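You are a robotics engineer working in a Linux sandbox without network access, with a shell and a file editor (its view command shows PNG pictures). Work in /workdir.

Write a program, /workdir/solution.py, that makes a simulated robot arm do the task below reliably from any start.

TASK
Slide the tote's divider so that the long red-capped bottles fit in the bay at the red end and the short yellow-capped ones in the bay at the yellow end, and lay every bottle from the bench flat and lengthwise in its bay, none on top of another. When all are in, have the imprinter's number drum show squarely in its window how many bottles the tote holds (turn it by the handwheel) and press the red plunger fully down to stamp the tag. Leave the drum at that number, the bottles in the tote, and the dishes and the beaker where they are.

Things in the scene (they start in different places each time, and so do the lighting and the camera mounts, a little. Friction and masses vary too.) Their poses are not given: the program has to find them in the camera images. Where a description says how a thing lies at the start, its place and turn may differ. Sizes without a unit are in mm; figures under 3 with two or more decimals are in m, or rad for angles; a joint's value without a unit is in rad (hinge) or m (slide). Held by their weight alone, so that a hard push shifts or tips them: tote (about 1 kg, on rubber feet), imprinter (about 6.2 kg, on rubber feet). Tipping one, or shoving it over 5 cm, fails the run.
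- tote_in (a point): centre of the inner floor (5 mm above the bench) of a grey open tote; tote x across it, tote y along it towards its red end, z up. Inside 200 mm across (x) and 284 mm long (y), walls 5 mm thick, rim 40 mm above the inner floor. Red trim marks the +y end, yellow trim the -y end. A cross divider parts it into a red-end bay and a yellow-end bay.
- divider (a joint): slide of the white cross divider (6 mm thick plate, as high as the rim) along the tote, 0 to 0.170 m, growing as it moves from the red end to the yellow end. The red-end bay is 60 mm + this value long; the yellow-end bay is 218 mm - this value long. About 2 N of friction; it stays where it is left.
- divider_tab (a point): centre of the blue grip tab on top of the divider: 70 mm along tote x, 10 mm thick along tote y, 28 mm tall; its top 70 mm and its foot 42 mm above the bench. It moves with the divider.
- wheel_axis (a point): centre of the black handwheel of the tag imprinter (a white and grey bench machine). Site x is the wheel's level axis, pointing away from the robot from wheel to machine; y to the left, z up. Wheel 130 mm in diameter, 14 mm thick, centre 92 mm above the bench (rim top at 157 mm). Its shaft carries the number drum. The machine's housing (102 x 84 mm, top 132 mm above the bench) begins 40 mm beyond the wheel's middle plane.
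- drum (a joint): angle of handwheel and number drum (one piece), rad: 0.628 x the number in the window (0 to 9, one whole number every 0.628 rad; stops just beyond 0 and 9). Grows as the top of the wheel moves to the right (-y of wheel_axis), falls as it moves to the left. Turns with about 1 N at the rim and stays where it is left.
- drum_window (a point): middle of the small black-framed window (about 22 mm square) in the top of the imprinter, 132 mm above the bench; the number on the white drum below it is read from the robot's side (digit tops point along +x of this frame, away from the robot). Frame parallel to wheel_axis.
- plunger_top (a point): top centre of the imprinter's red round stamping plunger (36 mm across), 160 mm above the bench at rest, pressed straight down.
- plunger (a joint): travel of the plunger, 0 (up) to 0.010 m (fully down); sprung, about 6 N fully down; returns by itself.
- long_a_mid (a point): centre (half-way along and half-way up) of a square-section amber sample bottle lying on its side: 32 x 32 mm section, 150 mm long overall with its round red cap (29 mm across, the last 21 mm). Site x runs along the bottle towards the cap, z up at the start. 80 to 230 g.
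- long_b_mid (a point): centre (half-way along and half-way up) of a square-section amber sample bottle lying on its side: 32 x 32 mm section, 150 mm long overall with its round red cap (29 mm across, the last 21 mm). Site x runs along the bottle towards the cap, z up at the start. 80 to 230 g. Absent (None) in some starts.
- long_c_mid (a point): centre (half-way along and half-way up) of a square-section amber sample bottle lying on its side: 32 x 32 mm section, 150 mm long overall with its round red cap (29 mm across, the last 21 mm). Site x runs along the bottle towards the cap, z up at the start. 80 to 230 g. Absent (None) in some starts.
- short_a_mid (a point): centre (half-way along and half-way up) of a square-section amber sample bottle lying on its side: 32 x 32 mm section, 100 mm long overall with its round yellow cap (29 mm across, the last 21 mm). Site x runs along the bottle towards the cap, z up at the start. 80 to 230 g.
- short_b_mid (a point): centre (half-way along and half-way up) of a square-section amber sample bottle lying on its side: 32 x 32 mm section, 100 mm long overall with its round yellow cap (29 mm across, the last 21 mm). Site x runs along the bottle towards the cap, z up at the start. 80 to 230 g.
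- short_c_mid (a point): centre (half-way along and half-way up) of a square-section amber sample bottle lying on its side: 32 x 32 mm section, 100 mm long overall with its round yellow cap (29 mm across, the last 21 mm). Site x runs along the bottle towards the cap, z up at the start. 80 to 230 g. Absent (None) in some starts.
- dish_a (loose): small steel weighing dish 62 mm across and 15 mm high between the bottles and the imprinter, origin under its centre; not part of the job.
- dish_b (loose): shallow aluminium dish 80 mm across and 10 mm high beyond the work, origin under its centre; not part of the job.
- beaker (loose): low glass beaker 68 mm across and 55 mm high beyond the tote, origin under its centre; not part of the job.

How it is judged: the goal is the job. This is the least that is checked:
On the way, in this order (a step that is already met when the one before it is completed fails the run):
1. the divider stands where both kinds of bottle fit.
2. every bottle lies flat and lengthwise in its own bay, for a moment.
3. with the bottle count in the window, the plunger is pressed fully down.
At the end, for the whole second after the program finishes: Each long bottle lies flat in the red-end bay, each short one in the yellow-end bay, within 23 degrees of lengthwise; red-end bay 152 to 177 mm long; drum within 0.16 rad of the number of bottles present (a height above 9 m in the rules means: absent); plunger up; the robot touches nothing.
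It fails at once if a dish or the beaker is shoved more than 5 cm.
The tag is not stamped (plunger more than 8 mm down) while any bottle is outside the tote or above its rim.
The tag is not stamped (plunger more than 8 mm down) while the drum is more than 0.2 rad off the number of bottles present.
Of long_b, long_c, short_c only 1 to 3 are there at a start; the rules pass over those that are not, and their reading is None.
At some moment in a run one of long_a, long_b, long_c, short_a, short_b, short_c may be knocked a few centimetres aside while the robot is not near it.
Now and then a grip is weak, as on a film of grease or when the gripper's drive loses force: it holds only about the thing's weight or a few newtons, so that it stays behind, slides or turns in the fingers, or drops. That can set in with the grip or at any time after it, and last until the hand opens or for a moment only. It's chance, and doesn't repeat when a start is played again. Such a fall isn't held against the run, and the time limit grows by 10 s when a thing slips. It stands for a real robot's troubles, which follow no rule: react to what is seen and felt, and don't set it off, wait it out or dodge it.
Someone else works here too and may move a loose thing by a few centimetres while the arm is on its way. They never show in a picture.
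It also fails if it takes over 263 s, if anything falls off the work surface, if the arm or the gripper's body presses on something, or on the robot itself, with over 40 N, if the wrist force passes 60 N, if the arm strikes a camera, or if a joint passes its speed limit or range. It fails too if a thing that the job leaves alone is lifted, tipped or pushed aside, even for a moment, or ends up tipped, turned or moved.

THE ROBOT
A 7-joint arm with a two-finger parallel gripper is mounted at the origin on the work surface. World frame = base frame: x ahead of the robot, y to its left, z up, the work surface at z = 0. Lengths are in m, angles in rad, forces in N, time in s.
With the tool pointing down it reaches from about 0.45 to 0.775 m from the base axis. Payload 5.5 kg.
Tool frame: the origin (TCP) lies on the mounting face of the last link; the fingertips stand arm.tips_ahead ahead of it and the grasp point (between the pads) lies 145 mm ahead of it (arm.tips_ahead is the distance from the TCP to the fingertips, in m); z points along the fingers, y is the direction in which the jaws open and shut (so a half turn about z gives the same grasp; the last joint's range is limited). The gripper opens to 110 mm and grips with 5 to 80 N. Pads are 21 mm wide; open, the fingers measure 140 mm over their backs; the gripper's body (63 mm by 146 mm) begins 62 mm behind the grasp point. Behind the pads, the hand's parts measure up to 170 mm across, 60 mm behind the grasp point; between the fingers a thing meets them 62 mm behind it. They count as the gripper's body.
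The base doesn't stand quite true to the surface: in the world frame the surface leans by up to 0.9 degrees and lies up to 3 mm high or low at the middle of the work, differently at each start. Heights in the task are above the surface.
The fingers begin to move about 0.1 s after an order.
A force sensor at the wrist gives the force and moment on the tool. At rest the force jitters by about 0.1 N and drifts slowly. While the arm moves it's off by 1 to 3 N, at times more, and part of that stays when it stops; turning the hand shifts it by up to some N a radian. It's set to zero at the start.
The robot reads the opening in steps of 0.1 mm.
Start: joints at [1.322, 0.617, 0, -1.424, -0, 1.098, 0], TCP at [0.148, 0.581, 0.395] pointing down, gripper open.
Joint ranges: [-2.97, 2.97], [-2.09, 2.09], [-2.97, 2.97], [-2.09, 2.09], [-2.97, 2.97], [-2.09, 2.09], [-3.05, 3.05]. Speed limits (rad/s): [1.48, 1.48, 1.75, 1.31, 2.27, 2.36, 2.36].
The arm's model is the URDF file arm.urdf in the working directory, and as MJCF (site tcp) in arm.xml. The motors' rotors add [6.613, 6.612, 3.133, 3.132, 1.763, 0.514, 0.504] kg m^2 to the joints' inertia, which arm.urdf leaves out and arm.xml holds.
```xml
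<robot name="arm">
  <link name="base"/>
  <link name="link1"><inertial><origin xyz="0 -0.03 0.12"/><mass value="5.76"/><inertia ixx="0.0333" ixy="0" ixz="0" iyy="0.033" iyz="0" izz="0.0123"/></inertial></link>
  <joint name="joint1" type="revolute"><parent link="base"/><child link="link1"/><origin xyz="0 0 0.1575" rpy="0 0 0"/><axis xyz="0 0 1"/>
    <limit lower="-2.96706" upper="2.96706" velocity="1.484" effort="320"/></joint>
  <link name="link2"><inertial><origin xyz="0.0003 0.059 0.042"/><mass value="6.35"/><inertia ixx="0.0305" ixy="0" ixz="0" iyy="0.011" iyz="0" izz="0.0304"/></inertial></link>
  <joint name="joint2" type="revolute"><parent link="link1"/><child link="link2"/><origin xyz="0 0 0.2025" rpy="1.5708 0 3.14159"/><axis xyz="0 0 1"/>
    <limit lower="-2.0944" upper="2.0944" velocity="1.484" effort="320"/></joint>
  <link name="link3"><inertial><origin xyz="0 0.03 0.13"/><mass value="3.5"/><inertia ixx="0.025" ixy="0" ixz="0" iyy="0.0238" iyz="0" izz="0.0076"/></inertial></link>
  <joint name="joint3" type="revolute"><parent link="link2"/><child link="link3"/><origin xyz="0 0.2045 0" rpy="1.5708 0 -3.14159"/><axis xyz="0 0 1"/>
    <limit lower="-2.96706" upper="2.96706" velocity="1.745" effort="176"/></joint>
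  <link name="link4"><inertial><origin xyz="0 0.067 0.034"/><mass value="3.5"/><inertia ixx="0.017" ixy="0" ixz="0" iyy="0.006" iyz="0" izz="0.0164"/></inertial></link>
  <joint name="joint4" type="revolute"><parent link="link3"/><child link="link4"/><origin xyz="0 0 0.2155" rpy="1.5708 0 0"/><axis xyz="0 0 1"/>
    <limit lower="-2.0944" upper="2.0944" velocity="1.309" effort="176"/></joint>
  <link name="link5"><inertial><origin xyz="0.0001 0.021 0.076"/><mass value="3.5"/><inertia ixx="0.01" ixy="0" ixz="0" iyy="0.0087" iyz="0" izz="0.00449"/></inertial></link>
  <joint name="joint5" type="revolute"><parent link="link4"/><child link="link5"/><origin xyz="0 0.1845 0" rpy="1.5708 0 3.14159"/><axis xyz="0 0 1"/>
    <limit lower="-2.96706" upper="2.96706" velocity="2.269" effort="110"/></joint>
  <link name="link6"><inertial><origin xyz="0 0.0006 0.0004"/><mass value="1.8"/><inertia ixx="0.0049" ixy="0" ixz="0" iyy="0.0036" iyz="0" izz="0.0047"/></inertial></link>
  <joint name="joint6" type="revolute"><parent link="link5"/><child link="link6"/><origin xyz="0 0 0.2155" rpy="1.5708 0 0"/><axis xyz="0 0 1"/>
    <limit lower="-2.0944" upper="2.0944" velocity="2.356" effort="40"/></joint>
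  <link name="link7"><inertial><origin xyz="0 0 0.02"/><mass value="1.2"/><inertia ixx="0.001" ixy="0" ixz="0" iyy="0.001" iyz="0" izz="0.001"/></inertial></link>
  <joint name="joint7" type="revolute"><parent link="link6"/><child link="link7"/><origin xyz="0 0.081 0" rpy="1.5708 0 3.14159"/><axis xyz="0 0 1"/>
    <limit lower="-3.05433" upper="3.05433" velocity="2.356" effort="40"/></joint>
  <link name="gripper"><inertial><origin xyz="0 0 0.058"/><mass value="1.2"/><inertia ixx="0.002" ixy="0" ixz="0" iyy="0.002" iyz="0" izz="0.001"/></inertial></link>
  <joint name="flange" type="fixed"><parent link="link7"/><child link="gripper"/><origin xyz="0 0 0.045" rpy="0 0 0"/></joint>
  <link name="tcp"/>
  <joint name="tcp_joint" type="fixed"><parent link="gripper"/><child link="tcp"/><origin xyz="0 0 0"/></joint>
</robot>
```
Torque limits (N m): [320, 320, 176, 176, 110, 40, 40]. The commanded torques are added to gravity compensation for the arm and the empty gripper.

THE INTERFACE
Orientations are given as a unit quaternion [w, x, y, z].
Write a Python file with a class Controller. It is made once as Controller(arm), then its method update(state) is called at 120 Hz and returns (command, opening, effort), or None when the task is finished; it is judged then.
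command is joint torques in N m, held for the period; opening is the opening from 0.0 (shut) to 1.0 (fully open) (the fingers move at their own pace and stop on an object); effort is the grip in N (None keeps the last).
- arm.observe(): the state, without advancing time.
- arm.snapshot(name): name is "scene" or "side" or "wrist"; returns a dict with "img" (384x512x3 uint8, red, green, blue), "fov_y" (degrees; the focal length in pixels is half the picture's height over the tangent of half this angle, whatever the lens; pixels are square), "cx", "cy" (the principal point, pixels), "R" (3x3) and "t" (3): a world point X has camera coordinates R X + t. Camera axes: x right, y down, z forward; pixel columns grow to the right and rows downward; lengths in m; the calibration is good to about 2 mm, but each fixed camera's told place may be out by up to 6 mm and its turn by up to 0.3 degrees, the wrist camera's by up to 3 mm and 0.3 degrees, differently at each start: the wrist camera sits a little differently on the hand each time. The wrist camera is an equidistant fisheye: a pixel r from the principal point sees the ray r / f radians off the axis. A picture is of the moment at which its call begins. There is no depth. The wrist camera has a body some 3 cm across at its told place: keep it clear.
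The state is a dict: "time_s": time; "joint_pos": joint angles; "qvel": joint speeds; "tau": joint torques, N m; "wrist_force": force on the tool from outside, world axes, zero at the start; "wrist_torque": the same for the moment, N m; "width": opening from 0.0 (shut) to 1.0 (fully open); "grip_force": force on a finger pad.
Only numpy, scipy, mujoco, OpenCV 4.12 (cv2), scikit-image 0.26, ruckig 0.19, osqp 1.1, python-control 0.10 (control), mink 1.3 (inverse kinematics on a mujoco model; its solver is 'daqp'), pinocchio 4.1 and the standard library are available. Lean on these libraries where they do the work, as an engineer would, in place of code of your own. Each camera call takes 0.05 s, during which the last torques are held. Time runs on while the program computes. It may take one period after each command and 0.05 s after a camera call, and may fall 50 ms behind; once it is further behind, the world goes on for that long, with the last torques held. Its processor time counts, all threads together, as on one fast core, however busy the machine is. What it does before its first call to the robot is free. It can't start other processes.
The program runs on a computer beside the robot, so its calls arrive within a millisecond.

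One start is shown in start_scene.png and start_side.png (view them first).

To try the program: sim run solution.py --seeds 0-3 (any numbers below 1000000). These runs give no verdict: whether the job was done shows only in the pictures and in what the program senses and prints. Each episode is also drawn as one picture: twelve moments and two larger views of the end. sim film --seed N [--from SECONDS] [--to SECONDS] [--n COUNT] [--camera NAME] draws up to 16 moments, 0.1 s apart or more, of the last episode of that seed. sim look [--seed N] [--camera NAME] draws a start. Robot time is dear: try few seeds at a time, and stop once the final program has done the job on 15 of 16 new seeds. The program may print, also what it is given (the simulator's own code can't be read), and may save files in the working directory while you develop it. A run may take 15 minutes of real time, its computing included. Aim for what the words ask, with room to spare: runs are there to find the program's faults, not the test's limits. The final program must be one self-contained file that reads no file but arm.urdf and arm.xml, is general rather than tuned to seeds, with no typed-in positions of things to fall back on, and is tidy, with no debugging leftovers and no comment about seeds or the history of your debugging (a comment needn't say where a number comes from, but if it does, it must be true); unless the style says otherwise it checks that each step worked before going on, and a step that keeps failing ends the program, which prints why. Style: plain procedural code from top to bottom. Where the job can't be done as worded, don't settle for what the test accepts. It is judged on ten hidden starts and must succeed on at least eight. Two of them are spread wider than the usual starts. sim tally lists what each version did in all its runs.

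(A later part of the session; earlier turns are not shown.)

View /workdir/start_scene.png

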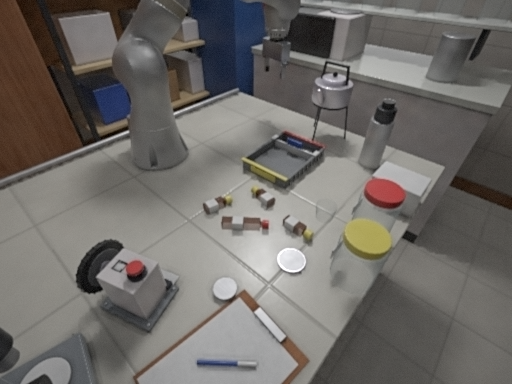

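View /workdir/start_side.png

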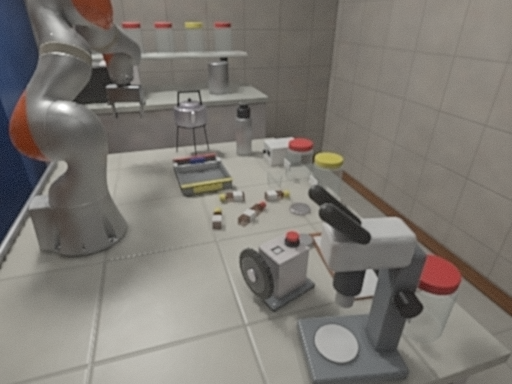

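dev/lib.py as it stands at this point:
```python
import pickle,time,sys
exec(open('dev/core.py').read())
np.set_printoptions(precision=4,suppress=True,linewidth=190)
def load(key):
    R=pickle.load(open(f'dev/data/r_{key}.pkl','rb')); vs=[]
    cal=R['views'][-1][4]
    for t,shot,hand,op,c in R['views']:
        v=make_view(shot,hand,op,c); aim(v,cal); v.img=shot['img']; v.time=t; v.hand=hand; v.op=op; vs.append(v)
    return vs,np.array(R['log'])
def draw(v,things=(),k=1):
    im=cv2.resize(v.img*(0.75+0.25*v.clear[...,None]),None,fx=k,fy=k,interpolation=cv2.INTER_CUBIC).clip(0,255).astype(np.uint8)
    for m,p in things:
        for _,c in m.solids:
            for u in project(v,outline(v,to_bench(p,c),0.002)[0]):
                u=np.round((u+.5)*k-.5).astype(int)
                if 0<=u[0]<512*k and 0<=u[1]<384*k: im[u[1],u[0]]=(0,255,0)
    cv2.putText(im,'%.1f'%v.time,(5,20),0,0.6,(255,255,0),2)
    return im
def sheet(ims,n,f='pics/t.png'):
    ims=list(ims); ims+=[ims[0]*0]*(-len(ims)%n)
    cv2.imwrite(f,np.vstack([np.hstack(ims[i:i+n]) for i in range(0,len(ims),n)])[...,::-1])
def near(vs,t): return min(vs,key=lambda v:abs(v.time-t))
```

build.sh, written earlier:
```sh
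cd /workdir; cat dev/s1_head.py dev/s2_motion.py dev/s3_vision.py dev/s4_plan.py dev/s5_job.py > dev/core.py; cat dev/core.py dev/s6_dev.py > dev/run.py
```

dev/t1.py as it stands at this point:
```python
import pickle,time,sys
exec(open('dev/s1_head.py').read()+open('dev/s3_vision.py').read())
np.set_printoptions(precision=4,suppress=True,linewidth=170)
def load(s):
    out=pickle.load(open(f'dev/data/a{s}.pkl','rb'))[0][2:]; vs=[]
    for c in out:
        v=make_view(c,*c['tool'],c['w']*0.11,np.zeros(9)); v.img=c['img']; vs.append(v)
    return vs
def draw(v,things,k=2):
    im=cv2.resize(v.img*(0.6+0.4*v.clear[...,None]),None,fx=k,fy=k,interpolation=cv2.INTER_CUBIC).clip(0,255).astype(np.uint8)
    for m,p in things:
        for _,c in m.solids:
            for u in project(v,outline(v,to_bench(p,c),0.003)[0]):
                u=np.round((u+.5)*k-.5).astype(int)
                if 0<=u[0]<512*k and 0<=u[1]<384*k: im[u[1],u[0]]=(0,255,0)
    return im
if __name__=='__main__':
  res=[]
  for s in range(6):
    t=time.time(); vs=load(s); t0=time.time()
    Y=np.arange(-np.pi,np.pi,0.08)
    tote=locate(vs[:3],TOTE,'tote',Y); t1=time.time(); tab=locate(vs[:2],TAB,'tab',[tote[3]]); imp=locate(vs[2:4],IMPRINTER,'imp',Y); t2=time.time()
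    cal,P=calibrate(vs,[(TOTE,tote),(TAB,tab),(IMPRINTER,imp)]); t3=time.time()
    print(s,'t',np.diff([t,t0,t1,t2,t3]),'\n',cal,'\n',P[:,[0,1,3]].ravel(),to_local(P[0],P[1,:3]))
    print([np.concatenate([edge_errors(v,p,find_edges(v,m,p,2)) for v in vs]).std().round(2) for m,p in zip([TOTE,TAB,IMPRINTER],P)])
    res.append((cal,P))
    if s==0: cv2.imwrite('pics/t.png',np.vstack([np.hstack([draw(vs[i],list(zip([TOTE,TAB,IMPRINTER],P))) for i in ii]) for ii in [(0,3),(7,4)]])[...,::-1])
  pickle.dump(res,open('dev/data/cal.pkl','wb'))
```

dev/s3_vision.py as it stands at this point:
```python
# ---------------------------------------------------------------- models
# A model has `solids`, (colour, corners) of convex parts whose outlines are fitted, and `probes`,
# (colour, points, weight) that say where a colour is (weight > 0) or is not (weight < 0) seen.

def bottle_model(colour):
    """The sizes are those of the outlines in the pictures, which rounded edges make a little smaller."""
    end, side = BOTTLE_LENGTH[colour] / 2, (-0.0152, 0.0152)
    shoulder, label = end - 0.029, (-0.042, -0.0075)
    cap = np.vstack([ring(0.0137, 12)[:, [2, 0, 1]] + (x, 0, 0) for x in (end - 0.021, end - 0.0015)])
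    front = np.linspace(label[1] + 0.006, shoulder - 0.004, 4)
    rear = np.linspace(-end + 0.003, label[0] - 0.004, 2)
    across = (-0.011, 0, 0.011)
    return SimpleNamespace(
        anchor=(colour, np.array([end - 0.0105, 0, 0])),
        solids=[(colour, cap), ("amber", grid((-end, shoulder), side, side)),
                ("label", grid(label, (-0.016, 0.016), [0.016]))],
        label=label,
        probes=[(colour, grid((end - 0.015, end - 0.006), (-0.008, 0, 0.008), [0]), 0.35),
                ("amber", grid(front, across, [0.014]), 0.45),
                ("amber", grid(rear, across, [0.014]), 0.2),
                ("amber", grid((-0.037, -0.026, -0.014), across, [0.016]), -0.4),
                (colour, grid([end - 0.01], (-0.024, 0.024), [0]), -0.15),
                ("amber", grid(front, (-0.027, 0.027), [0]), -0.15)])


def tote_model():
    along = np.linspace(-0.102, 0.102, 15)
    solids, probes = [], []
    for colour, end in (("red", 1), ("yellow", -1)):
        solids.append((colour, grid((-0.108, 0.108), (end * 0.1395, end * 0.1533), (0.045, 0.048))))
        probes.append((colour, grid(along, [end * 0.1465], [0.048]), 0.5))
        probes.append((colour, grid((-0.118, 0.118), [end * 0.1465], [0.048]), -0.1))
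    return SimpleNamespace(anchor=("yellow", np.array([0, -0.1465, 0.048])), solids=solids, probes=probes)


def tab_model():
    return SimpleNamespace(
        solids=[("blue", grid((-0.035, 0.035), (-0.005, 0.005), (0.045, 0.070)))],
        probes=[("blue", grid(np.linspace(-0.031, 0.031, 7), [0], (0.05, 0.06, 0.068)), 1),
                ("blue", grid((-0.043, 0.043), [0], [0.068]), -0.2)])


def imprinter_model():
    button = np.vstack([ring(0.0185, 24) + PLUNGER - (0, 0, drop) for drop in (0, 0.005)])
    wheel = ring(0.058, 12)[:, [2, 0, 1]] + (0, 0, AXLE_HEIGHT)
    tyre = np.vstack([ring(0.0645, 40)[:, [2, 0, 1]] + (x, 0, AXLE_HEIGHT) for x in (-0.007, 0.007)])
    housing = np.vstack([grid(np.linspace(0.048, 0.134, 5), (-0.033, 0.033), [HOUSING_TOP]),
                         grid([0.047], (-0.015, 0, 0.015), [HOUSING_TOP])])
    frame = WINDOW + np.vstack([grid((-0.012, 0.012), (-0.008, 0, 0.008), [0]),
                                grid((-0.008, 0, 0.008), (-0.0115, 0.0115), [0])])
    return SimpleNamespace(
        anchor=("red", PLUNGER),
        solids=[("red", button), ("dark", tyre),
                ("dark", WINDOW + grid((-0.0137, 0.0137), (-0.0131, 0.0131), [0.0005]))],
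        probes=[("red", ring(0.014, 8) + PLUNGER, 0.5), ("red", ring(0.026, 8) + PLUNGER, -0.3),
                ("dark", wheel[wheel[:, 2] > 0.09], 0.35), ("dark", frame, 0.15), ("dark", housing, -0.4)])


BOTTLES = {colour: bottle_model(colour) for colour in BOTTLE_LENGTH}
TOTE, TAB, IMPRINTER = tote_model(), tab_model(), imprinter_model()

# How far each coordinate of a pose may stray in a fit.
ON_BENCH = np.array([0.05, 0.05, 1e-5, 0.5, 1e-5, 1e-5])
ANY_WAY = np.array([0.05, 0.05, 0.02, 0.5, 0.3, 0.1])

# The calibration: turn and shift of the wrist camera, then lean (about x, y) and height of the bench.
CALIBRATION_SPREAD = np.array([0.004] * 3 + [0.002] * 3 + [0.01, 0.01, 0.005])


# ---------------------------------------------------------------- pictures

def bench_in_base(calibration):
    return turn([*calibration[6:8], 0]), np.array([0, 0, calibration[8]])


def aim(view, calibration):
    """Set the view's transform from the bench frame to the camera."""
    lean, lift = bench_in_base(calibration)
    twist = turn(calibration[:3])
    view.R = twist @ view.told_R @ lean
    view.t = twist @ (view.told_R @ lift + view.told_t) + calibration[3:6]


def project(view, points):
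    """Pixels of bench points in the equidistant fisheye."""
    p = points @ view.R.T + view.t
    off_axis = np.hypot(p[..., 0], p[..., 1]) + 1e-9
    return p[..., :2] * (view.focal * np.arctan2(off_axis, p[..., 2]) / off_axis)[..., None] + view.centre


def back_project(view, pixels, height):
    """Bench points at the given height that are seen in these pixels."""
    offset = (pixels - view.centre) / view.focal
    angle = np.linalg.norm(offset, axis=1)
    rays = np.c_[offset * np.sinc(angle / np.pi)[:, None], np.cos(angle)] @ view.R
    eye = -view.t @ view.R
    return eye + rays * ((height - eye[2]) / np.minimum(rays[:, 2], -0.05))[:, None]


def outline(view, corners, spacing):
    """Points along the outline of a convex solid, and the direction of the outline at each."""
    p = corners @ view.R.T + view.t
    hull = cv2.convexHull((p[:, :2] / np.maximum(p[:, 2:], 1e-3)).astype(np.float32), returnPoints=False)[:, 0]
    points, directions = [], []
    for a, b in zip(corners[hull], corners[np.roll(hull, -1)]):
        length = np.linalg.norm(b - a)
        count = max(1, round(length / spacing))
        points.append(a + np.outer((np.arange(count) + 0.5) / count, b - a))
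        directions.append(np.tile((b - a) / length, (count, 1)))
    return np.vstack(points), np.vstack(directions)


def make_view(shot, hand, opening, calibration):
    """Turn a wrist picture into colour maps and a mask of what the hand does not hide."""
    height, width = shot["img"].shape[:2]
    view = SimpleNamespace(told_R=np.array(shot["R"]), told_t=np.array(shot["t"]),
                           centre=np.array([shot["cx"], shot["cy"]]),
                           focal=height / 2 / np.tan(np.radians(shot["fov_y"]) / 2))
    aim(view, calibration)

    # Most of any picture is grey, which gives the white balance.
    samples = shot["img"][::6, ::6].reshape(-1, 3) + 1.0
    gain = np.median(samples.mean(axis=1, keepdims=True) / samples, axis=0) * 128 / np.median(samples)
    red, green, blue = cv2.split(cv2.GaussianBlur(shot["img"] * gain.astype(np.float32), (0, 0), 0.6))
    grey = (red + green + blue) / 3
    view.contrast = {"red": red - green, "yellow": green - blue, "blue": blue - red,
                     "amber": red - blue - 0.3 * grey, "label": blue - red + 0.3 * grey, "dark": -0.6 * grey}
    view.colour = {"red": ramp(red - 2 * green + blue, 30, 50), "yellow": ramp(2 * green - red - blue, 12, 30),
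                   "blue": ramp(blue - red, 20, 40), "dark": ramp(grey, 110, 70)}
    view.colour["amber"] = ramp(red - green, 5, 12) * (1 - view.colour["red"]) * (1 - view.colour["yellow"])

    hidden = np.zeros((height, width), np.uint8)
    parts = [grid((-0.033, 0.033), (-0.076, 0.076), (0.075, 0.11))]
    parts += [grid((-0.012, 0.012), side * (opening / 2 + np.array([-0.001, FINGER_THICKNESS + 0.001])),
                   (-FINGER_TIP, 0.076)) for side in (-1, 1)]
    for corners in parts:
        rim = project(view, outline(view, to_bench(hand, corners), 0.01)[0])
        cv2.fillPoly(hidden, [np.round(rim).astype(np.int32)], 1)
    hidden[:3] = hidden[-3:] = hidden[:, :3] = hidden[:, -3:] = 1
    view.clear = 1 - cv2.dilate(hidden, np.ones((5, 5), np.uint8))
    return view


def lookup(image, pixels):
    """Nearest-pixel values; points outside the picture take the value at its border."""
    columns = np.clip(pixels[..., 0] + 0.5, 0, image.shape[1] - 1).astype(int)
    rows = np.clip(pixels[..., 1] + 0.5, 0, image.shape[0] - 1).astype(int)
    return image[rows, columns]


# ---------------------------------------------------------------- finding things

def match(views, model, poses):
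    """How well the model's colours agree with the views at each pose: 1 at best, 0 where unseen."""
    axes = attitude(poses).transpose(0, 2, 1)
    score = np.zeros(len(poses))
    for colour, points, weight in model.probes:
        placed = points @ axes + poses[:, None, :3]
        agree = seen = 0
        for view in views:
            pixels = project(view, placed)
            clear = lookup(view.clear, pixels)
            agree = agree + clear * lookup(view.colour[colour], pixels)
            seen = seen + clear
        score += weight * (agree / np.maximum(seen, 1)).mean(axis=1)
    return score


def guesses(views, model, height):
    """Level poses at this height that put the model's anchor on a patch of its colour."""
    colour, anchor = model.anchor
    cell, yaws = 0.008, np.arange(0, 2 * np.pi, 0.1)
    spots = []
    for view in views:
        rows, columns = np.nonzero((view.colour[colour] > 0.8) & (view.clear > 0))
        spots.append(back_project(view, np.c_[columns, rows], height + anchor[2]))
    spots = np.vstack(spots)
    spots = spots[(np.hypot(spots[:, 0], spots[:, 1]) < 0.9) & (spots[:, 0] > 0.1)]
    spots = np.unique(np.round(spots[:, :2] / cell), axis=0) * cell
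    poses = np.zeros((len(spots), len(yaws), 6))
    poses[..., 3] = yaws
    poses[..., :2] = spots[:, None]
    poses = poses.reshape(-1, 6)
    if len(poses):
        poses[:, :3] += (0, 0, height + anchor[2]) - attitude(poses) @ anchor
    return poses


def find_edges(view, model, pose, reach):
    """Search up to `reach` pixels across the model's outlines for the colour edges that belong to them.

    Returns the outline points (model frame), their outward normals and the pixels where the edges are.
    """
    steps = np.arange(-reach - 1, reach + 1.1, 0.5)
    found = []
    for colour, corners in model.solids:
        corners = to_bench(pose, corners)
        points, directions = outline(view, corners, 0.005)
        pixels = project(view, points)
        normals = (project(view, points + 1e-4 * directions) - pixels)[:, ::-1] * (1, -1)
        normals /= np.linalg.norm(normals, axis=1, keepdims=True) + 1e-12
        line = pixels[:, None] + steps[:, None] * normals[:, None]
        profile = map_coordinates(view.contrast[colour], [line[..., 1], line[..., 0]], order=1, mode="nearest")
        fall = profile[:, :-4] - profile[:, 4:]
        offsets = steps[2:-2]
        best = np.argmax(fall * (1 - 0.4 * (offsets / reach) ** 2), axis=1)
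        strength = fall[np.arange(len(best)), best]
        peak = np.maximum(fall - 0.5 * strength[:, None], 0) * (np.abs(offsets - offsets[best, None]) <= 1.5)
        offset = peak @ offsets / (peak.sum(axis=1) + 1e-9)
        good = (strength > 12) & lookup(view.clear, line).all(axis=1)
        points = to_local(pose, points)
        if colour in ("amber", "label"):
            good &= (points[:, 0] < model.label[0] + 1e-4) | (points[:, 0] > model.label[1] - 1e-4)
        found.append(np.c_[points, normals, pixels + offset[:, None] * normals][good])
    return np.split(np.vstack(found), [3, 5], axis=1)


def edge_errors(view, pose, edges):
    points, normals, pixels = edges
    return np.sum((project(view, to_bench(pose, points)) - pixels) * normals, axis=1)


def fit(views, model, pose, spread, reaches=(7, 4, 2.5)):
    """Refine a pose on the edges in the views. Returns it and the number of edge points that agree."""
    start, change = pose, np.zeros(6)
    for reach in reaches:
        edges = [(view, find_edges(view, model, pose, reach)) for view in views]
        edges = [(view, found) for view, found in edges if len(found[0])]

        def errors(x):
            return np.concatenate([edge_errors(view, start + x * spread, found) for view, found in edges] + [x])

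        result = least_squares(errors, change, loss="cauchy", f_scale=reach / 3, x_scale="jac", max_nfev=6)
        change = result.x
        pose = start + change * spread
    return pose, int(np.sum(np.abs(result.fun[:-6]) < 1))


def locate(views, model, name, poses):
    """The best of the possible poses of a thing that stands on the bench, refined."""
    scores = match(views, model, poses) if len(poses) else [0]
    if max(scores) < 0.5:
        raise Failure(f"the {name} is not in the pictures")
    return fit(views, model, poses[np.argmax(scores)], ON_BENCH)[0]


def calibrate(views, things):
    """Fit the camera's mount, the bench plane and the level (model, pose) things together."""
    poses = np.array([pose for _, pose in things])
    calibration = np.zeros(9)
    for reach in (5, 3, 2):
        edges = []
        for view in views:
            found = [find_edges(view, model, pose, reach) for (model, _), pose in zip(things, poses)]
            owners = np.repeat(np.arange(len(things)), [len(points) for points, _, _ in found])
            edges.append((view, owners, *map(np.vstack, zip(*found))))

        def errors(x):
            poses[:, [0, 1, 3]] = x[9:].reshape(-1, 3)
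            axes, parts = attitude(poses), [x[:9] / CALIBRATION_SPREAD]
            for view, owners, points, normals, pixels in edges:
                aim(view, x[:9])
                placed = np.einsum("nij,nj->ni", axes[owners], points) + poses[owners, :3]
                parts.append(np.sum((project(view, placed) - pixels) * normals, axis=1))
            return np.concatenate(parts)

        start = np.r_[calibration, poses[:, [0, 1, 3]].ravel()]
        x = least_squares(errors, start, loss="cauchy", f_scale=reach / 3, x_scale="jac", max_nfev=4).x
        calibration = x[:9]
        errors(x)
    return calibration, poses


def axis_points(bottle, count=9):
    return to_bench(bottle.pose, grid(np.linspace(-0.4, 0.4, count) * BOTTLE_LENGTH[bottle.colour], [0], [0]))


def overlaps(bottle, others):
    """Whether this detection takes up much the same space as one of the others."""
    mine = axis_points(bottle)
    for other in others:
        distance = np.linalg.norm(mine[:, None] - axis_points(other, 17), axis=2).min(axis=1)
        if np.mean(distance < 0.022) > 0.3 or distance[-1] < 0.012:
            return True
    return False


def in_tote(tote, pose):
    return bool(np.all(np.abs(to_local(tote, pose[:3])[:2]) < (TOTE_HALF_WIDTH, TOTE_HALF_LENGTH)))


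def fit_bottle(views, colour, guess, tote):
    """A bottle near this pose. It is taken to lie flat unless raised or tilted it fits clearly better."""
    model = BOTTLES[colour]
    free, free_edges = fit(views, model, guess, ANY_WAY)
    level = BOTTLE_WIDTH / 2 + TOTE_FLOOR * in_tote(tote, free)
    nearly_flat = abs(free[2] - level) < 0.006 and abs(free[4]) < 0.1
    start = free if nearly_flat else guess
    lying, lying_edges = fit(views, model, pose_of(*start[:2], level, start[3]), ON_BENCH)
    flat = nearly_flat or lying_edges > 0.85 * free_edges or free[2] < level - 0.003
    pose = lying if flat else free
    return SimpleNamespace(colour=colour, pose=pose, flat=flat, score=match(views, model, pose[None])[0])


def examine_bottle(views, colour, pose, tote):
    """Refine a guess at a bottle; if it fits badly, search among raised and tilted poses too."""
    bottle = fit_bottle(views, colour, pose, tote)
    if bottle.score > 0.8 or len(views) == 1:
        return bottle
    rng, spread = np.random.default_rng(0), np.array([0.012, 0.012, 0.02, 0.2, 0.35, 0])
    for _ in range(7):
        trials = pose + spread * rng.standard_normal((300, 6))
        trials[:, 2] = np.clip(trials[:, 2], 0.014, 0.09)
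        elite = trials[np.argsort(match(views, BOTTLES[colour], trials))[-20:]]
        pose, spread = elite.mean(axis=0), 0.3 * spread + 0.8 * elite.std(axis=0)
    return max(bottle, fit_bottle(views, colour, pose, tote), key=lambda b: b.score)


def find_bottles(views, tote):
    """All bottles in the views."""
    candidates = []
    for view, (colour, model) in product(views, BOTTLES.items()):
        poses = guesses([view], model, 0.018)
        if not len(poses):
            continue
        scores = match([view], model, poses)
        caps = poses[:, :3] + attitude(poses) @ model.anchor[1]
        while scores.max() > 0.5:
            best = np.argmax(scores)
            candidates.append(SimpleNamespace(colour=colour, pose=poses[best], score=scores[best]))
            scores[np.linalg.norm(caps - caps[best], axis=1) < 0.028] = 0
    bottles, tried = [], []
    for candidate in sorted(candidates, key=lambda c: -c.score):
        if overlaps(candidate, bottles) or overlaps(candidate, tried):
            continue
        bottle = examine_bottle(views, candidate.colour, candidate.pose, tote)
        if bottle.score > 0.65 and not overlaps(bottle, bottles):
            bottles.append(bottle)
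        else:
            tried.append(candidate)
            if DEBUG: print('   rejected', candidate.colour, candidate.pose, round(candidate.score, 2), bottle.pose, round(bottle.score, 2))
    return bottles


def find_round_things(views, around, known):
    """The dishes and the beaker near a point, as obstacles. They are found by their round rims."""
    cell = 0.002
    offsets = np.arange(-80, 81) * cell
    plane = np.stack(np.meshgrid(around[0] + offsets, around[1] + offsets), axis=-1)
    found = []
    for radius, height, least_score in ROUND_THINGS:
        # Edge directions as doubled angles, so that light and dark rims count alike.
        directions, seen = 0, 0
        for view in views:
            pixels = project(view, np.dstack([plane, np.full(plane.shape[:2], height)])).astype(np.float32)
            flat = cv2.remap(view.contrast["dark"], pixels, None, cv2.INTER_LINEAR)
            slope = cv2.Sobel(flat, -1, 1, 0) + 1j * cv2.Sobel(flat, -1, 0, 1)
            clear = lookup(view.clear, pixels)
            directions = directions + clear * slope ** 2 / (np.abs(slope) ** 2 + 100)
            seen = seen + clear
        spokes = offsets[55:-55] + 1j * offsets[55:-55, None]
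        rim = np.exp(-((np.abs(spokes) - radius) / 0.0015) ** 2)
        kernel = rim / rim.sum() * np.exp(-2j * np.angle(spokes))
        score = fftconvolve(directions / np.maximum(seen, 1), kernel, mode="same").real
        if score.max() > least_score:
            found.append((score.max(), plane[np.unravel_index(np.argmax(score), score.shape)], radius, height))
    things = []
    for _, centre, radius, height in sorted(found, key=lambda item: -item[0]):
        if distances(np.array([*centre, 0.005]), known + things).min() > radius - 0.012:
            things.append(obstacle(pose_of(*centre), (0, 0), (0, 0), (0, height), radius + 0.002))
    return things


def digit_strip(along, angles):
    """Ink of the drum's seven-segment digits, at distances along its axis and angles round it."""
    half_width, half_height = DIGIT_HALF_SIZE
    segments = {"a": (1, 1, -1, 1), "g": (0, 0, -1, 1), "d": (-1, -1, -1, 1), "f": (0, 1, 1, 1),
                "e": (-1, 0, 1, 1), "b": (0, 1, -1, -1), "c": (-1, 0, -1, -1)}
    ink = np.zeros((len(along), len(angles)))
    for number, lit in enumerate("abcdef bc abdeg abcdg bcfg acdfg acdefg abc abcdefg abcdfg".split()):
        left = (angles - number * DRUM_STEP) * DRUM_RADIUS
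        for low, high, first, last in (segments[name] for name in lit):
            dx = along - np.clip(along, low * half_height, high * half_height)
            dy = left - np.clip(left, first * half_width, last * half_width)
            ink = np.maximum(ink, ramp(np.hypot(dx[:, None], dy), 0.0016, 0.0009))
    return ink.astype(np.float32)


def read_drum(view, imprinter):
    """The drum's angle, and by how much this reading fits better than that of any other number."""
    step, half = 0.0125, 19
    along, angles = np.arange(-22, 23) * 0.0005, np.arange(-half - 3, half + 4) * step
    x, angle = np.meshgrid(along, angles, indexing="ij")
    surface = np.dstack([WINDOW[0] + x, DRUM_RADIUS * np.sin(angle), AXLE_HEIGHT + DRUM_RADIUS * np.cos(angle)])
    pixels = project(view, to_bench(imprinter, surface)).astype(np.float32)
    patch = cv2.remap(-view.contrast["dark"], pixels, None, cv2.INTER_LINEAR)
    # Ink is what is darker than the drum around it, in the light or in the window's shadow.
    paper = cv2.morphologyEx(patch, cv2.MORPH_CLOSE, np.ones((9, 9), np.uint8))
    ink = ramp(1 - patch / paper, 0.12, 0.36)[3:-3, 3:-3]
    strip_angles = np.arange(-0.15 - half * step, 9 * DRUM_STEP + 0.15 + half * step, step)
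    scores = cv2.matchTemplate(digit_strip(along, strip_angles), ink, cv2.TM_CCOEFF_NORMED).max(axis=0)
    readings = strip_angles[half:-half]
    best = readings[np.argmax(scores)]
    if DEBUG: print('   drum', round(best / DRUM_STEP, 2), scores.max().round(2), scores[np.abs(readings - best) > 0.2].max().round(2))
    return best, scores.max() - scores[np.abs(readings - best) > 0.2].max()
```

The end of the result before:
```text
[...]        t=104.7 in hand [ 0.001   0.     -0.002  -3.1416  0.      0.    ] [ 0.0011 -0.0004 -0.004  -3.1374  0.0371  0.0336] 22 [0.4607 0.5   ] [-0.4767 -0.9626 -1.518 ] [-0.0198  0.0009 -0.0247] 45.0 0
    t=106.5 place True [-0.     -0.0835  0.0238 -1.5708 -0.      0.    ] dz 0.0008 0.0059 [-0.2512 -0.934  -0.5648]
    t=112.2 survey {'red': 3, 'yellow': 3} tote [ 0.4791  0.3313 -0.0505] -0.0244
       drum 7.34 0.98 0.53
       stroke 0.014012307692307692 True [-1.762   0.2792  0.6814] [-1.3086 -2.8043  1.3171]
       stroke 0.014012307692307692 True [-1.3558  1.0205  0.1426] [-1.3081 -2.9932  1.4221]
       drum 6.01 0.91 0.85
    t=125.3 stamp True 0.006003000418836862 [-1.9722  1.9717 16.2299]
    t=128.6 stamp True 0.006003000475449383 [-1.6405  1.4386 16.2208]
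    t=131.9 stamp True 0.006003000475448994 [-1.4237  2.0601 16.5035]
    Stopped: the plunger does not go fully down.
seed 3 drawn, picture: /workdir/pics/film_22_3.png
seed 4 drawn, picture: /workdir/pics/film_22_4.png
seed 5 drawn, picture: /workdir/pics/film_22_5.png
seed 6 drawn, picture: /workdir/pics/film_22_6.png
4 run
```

```bash
cd /workdir; python - <<'E'
exec(open('dev/ed.py').read())
s=open('dev/s3_vision.py').read()
s=sub(s,'''def fit(views''','''def tempered(errors, scale):
    """Errors whose squares are the Cauchy loss, so that stray edges count for little."""
    return scale * np.sign(errors) * np.sqrt(np.log1p((errors / scale) ** 2))


def fit(views''')
s=sub(s,'''            return np.concatenate([edge_errors(view, start + x * spread, found) for view, found in edges] + [x])

        result = least_squares(errors, change, loss="cauchy", f_scale=reach / 3, x_scale="jac", max_nfev=6)''','''            parts = [tempered(edge_errors(view, start + x * spread, found), reach / 3) for view, found in edges]
            return np.concatenate(parts + [x])

        result = least_squares(errors, change, x_scale="jac", max_nfev=5)''')
s=sub(s,"< 1))","< 0.7))")
s=sub(s,"parts.append(np.sum((project(view, placed) - pixels) * normals, axis=1))","parts.append(tempered(np.sum((project(view, placed) - pixels) * normals, axis=1), reach / 3))")
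s=sub(s,'''start, loss="cauchy", f_scale=reach / 3, x_scale="jac", max_nfev=4)''','''start, x_scale="jac", max_nfev=5)''')
s=sub(s,"CALIBRATION_SPREAD = np.array([0.004] * 3 + [0.002] * 3 + [0.01, 0.01, 0.005])","""# Pictures can't tell the camera's height from the bench's, so its shift along the view is left to touch.
CALIBRATION_SPREAD = np.array([0.002, 0.002, 0.002, 0.001, 0.001, 0.00001, 0.005, 0.005, 0.005])""")
s=between(s,"def find_round_things","def digit_strip",'''def rim_scores(views, plane, radius, height):
    """For each point of a grid with 2 mm cells, how well a circle about it at this height follows edges."""
    directions, seen = 0, 0
    for view in views:
        pixels = project(view, np.dstack([plane, np.full(plane.shape[:2], height)])).astype(np.float32)
        flat = cv2.remap(view.contrast["dark"], pixels, None, cv2.INTER_LINEAR)
        slope = cv2.Sobel(flat, -1, 1, 0) + 1j * cv2.Sobel(flat, -1, 0, 1)
        clear = lookup(view.clear, pixels)
        # Squaring doubles the edge's angle, so that light and dark rims count alike.
        directions = directions + clear * slope ** 2 / (np.abs(slope) ** 2 + 100)
        seen = seen + clear
    offsets = np.arange(-25, 26) * 0.002
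    spokes = offsets + 1j * offsets[:, None]
    rim = np.exp(-((np.abs(spokes) - radius) / 0.0015) ** 2)
    kernel = rim / rim.sum() * np.exp(-2j * np.angle(spokes))
    return fftconvolve(directions / np.maximum(seen, 1), kernel, mode="same").real


def find_round_things(views, kinds, middle, extent, known):
    """Those of the dishes and the beaker that are seen in a square of the bench, as obstacles."""
    offsets = np.arange(-extent, extent, 0.002)
    plane = np.dstack(np.meshgrid(middle[0] + offsets, middle[1] + offsets))
    things = []
    for radius, height, least_score in kinds:
        score = rim_scores(views, plane, radius, height).ravel()
        best = np.argsort(score)[::-1][:300]
        centres = np.c_[plane.reshape(-1, 2)[best], np.full(len(best), 0.005)]
        free = distances(centres, known + things).min(axis=0) > radius - 0.008
        if DEBUG: print('   round', radius, centres[free][:1], score[best][free][:1])
        if np.any(free & (score[best] > least_score)):
            things.append(obstacle(pose_of(*centres[free][0, :2]), (0, 0), (0, 0), (0, height), radius + 0.002))
    return things


''')
open('dev/s3_vision.py','w').write(s)
E
sh dev/build.sh; cat > dev/t6.py <<'E'
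from lib import *
import lib
lib.DEBUG=False
for key in (437867,399466,431775,412898,412374,381550):
    vs,log=load(key); V=vs[:9]
    for v in vs: aim(v,np.zeros(9))
    sc=SimpleNamespace(tab=0,bottles=[])
    sc.tote=locate(V[:3],TOTE,'',guesses(V[:3],TOTE,0)); sc.imprinter=locate(V[2:4],IMPRINTER,'',guesses(V[2:4],IMPRINTER,0))
    things=[(TOTE,sc.tote),(TAB,find_tab(V,sc.tote)),(IMPRINTER,sc.imprinter)]+[(BOTTLES[b.colour], pose_of(*b.pose[:2], BOTTLE_WIDTH / 2, b.pose[3])) for b in find_bottles(V[:4], sc.tote)]
    t=time.time(); cal,P=calibrate(V,things); print(key,cal,time.time()-t)
    for v in vs: aim(v,cal)
    S=[v for v in vs if v.hand[2]>0.2 and v.time>20][:4]
    sc.bottles=find_bottles(S,P[0]); lib.DEBUG=True; t=time.time()
    find_round_things(S,ROUND_THINGS,(0.55,-0.05),0.36,obstacles_in(sc)); lib.DEBUG=False; print(time.time()-t)
vs,log=load(412374)
rb=make_robot(SimpleNamespace(observe=lambda:dict(joint_pos=np.zeros(7))))
m=(log[:,0]>104.2)&(log[:,0]<106.7)
for l in log[m][::8]: print(l[0].round(2),kinematics(rb,l[8:15])[0][2].round(4),l[15:18].round(1))
E
python dev/t6.py
```

```text
437867 [-0.0008 -0.0001  0.0028  0.0003  0.0008  0.      0.0089  0.0014  0.0001] 0.5612120628356934
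   round 0.031 [[ 0.678 -0.244  0.005]] [0.6758]
   round 0.04 [[ 0.802 -0.114  0.005]] [0.5924]
   round 0.034 [[0.818 0.008 0.005]] [0.297]
0.14445066452026367
399466 [-0.0019 -0.0042 -0.0022  0.001  -0.     -0.      0.0062  0.0022  0.0055] 0.5814661979675293
   round 0.031 [[ 0.534 -0.282  0.005]] [0.7702]
   round 0.04 [[ 0.746 -0.066  0.005]] [0.7937]
   round 0.034 [[0.768 0.11  0.005]] [0.4455]
0.10288166999816895
431775 [-0.0021 -0.0014 -0.0016 -0.0024 -0.0004 -0.     -0.0021  0.0114  0.0076] 0.5986733436584473
   round 0.031 [[ 0.63  -0.296  0.005]] [0.6783]
   round 0.04 [[ 0.752 -0.078  0.005]] [0.7519]
   round 0.034 [[0.378 0.15  0.005]] [0.3737]
0.10081362724304199
412898 [-0.0018 -0.0027 -0.0005 -0.0001 -0.0017 -0.      0.0025 -0.0118 -0.0074] 0.3847682476043701
   round 0.031 [[ 0.674 -0.244  0.005]] [0.6143]
   round 0.04 [[ 0.74  -0.132  0.005]] [0.7388]
   round 0.034 [[0.74  0.076 0.005]] [0.5251]
0.0933380126953125
412374 [-0.0001 -0.0013  0.0024  0.0006 -0.0034 -0.      0.0104  0.0026  0.0011] 0.46515393257141113
   round 0.031 [[ 0.618 -0.292  0.005]] [0.7271]
   round 0.04 [[0.57  0.092 0.005]] [0.4496]
   round 0.034 [[0.8   0.1   0.005]] [0.4528]
0.09849882125854492
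381550 [-0.0026 -0.0026 -0.0017  0.0008 -0.0017 -0.      0.0009  0.0118  0.0124] 0.6173467636108398
   round 0.031 [[ 0.776 -0.142  0.005]] [0.6883]
   round 0.04 [[ 0.654 -0.342  0.005]] [0.4134]
   round 0.034 [[0.78  0.104 0.005]] [0.4455]
0.10245704650878906
104.21 0.1885 [-0.2 -0.1  0.1]
104.28 0.1885 [-0.2  0.1 -0.1]
104.34 0.1879 [-0.6 -0.   0.9]
104.41 0.1858 [-0.4  0.1  0.3]
104.48 0.1824 [-0.1 -0.7 -0.4]
104.54 0.1784 [0.5 0.4 0.2]
104.61 0.175 [ 0.3 -0.  -1.2]
104.68 0.173 [ 0.3 -0.1 -1.3]
104.74 0.1725 [ 0.2 -0.2 -0.3]
104.81 0.1725 [0.2 0.2 0.1]
104.88 0.1724 [ 0.2 -0.   0. ]
104.94 0.1724 [0.1 0.2 0.2]
105.01 0.1724 [-0.4 -0.3 -0.1]
105.08 0.1722 [-0.1  0.4 -0.2]
105.14 0.172 [ 0.   0.  -0.1]
105.21 0.1717 [-0.2 -0.1 -0.2]
105.28 0.1712 [-0.3 -0.2  0.2]
105.34 0.1706 [-0.5 -0.4  0.1]
105.41 0.1699 [-0.1 -0.4  0. ]
105.48 0.169 [-0.1 -0.7 -0.2]
105.54 0.168 [-0.4 -0.1  0.4]
105.61 0.167 [0.  0.2 1. ]
105.68 0.1658 [ 0.  -0.2  1.9]
105.74 0.1647 [-0.1  0.2  2.6]
105.81 0.1634 [-0.3  0.6  3.3]
105.88 0.162 [-0.2  0.8  3.4]
105.94 0.1607 [-0.3  1.2  4.1]
106.01 0.1594 [-1.2  1.3  4.9]
106.08 0.1581 [-0.7  0.9  5.7]
106.14 0.158 [-1.1  0.9  9.8]
106.21 0.1579 [-1.1  1.3 11. ]
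106.28 0.1578 [-0.8  1.3 11.9]
106.34 0.1578 [-0.8  1.7 12.8]
106.41 0.1578 [-0.9  1.3 14. ]
106.48 0.1578 [-0.6  2.  14.5]
106.54 0.1578 [-0.9  1.8 15.4]
106.61 0.1578 [-0.6  2.5 14.4]
106.68 0.1581 [0.5 1.5 4.8]
```

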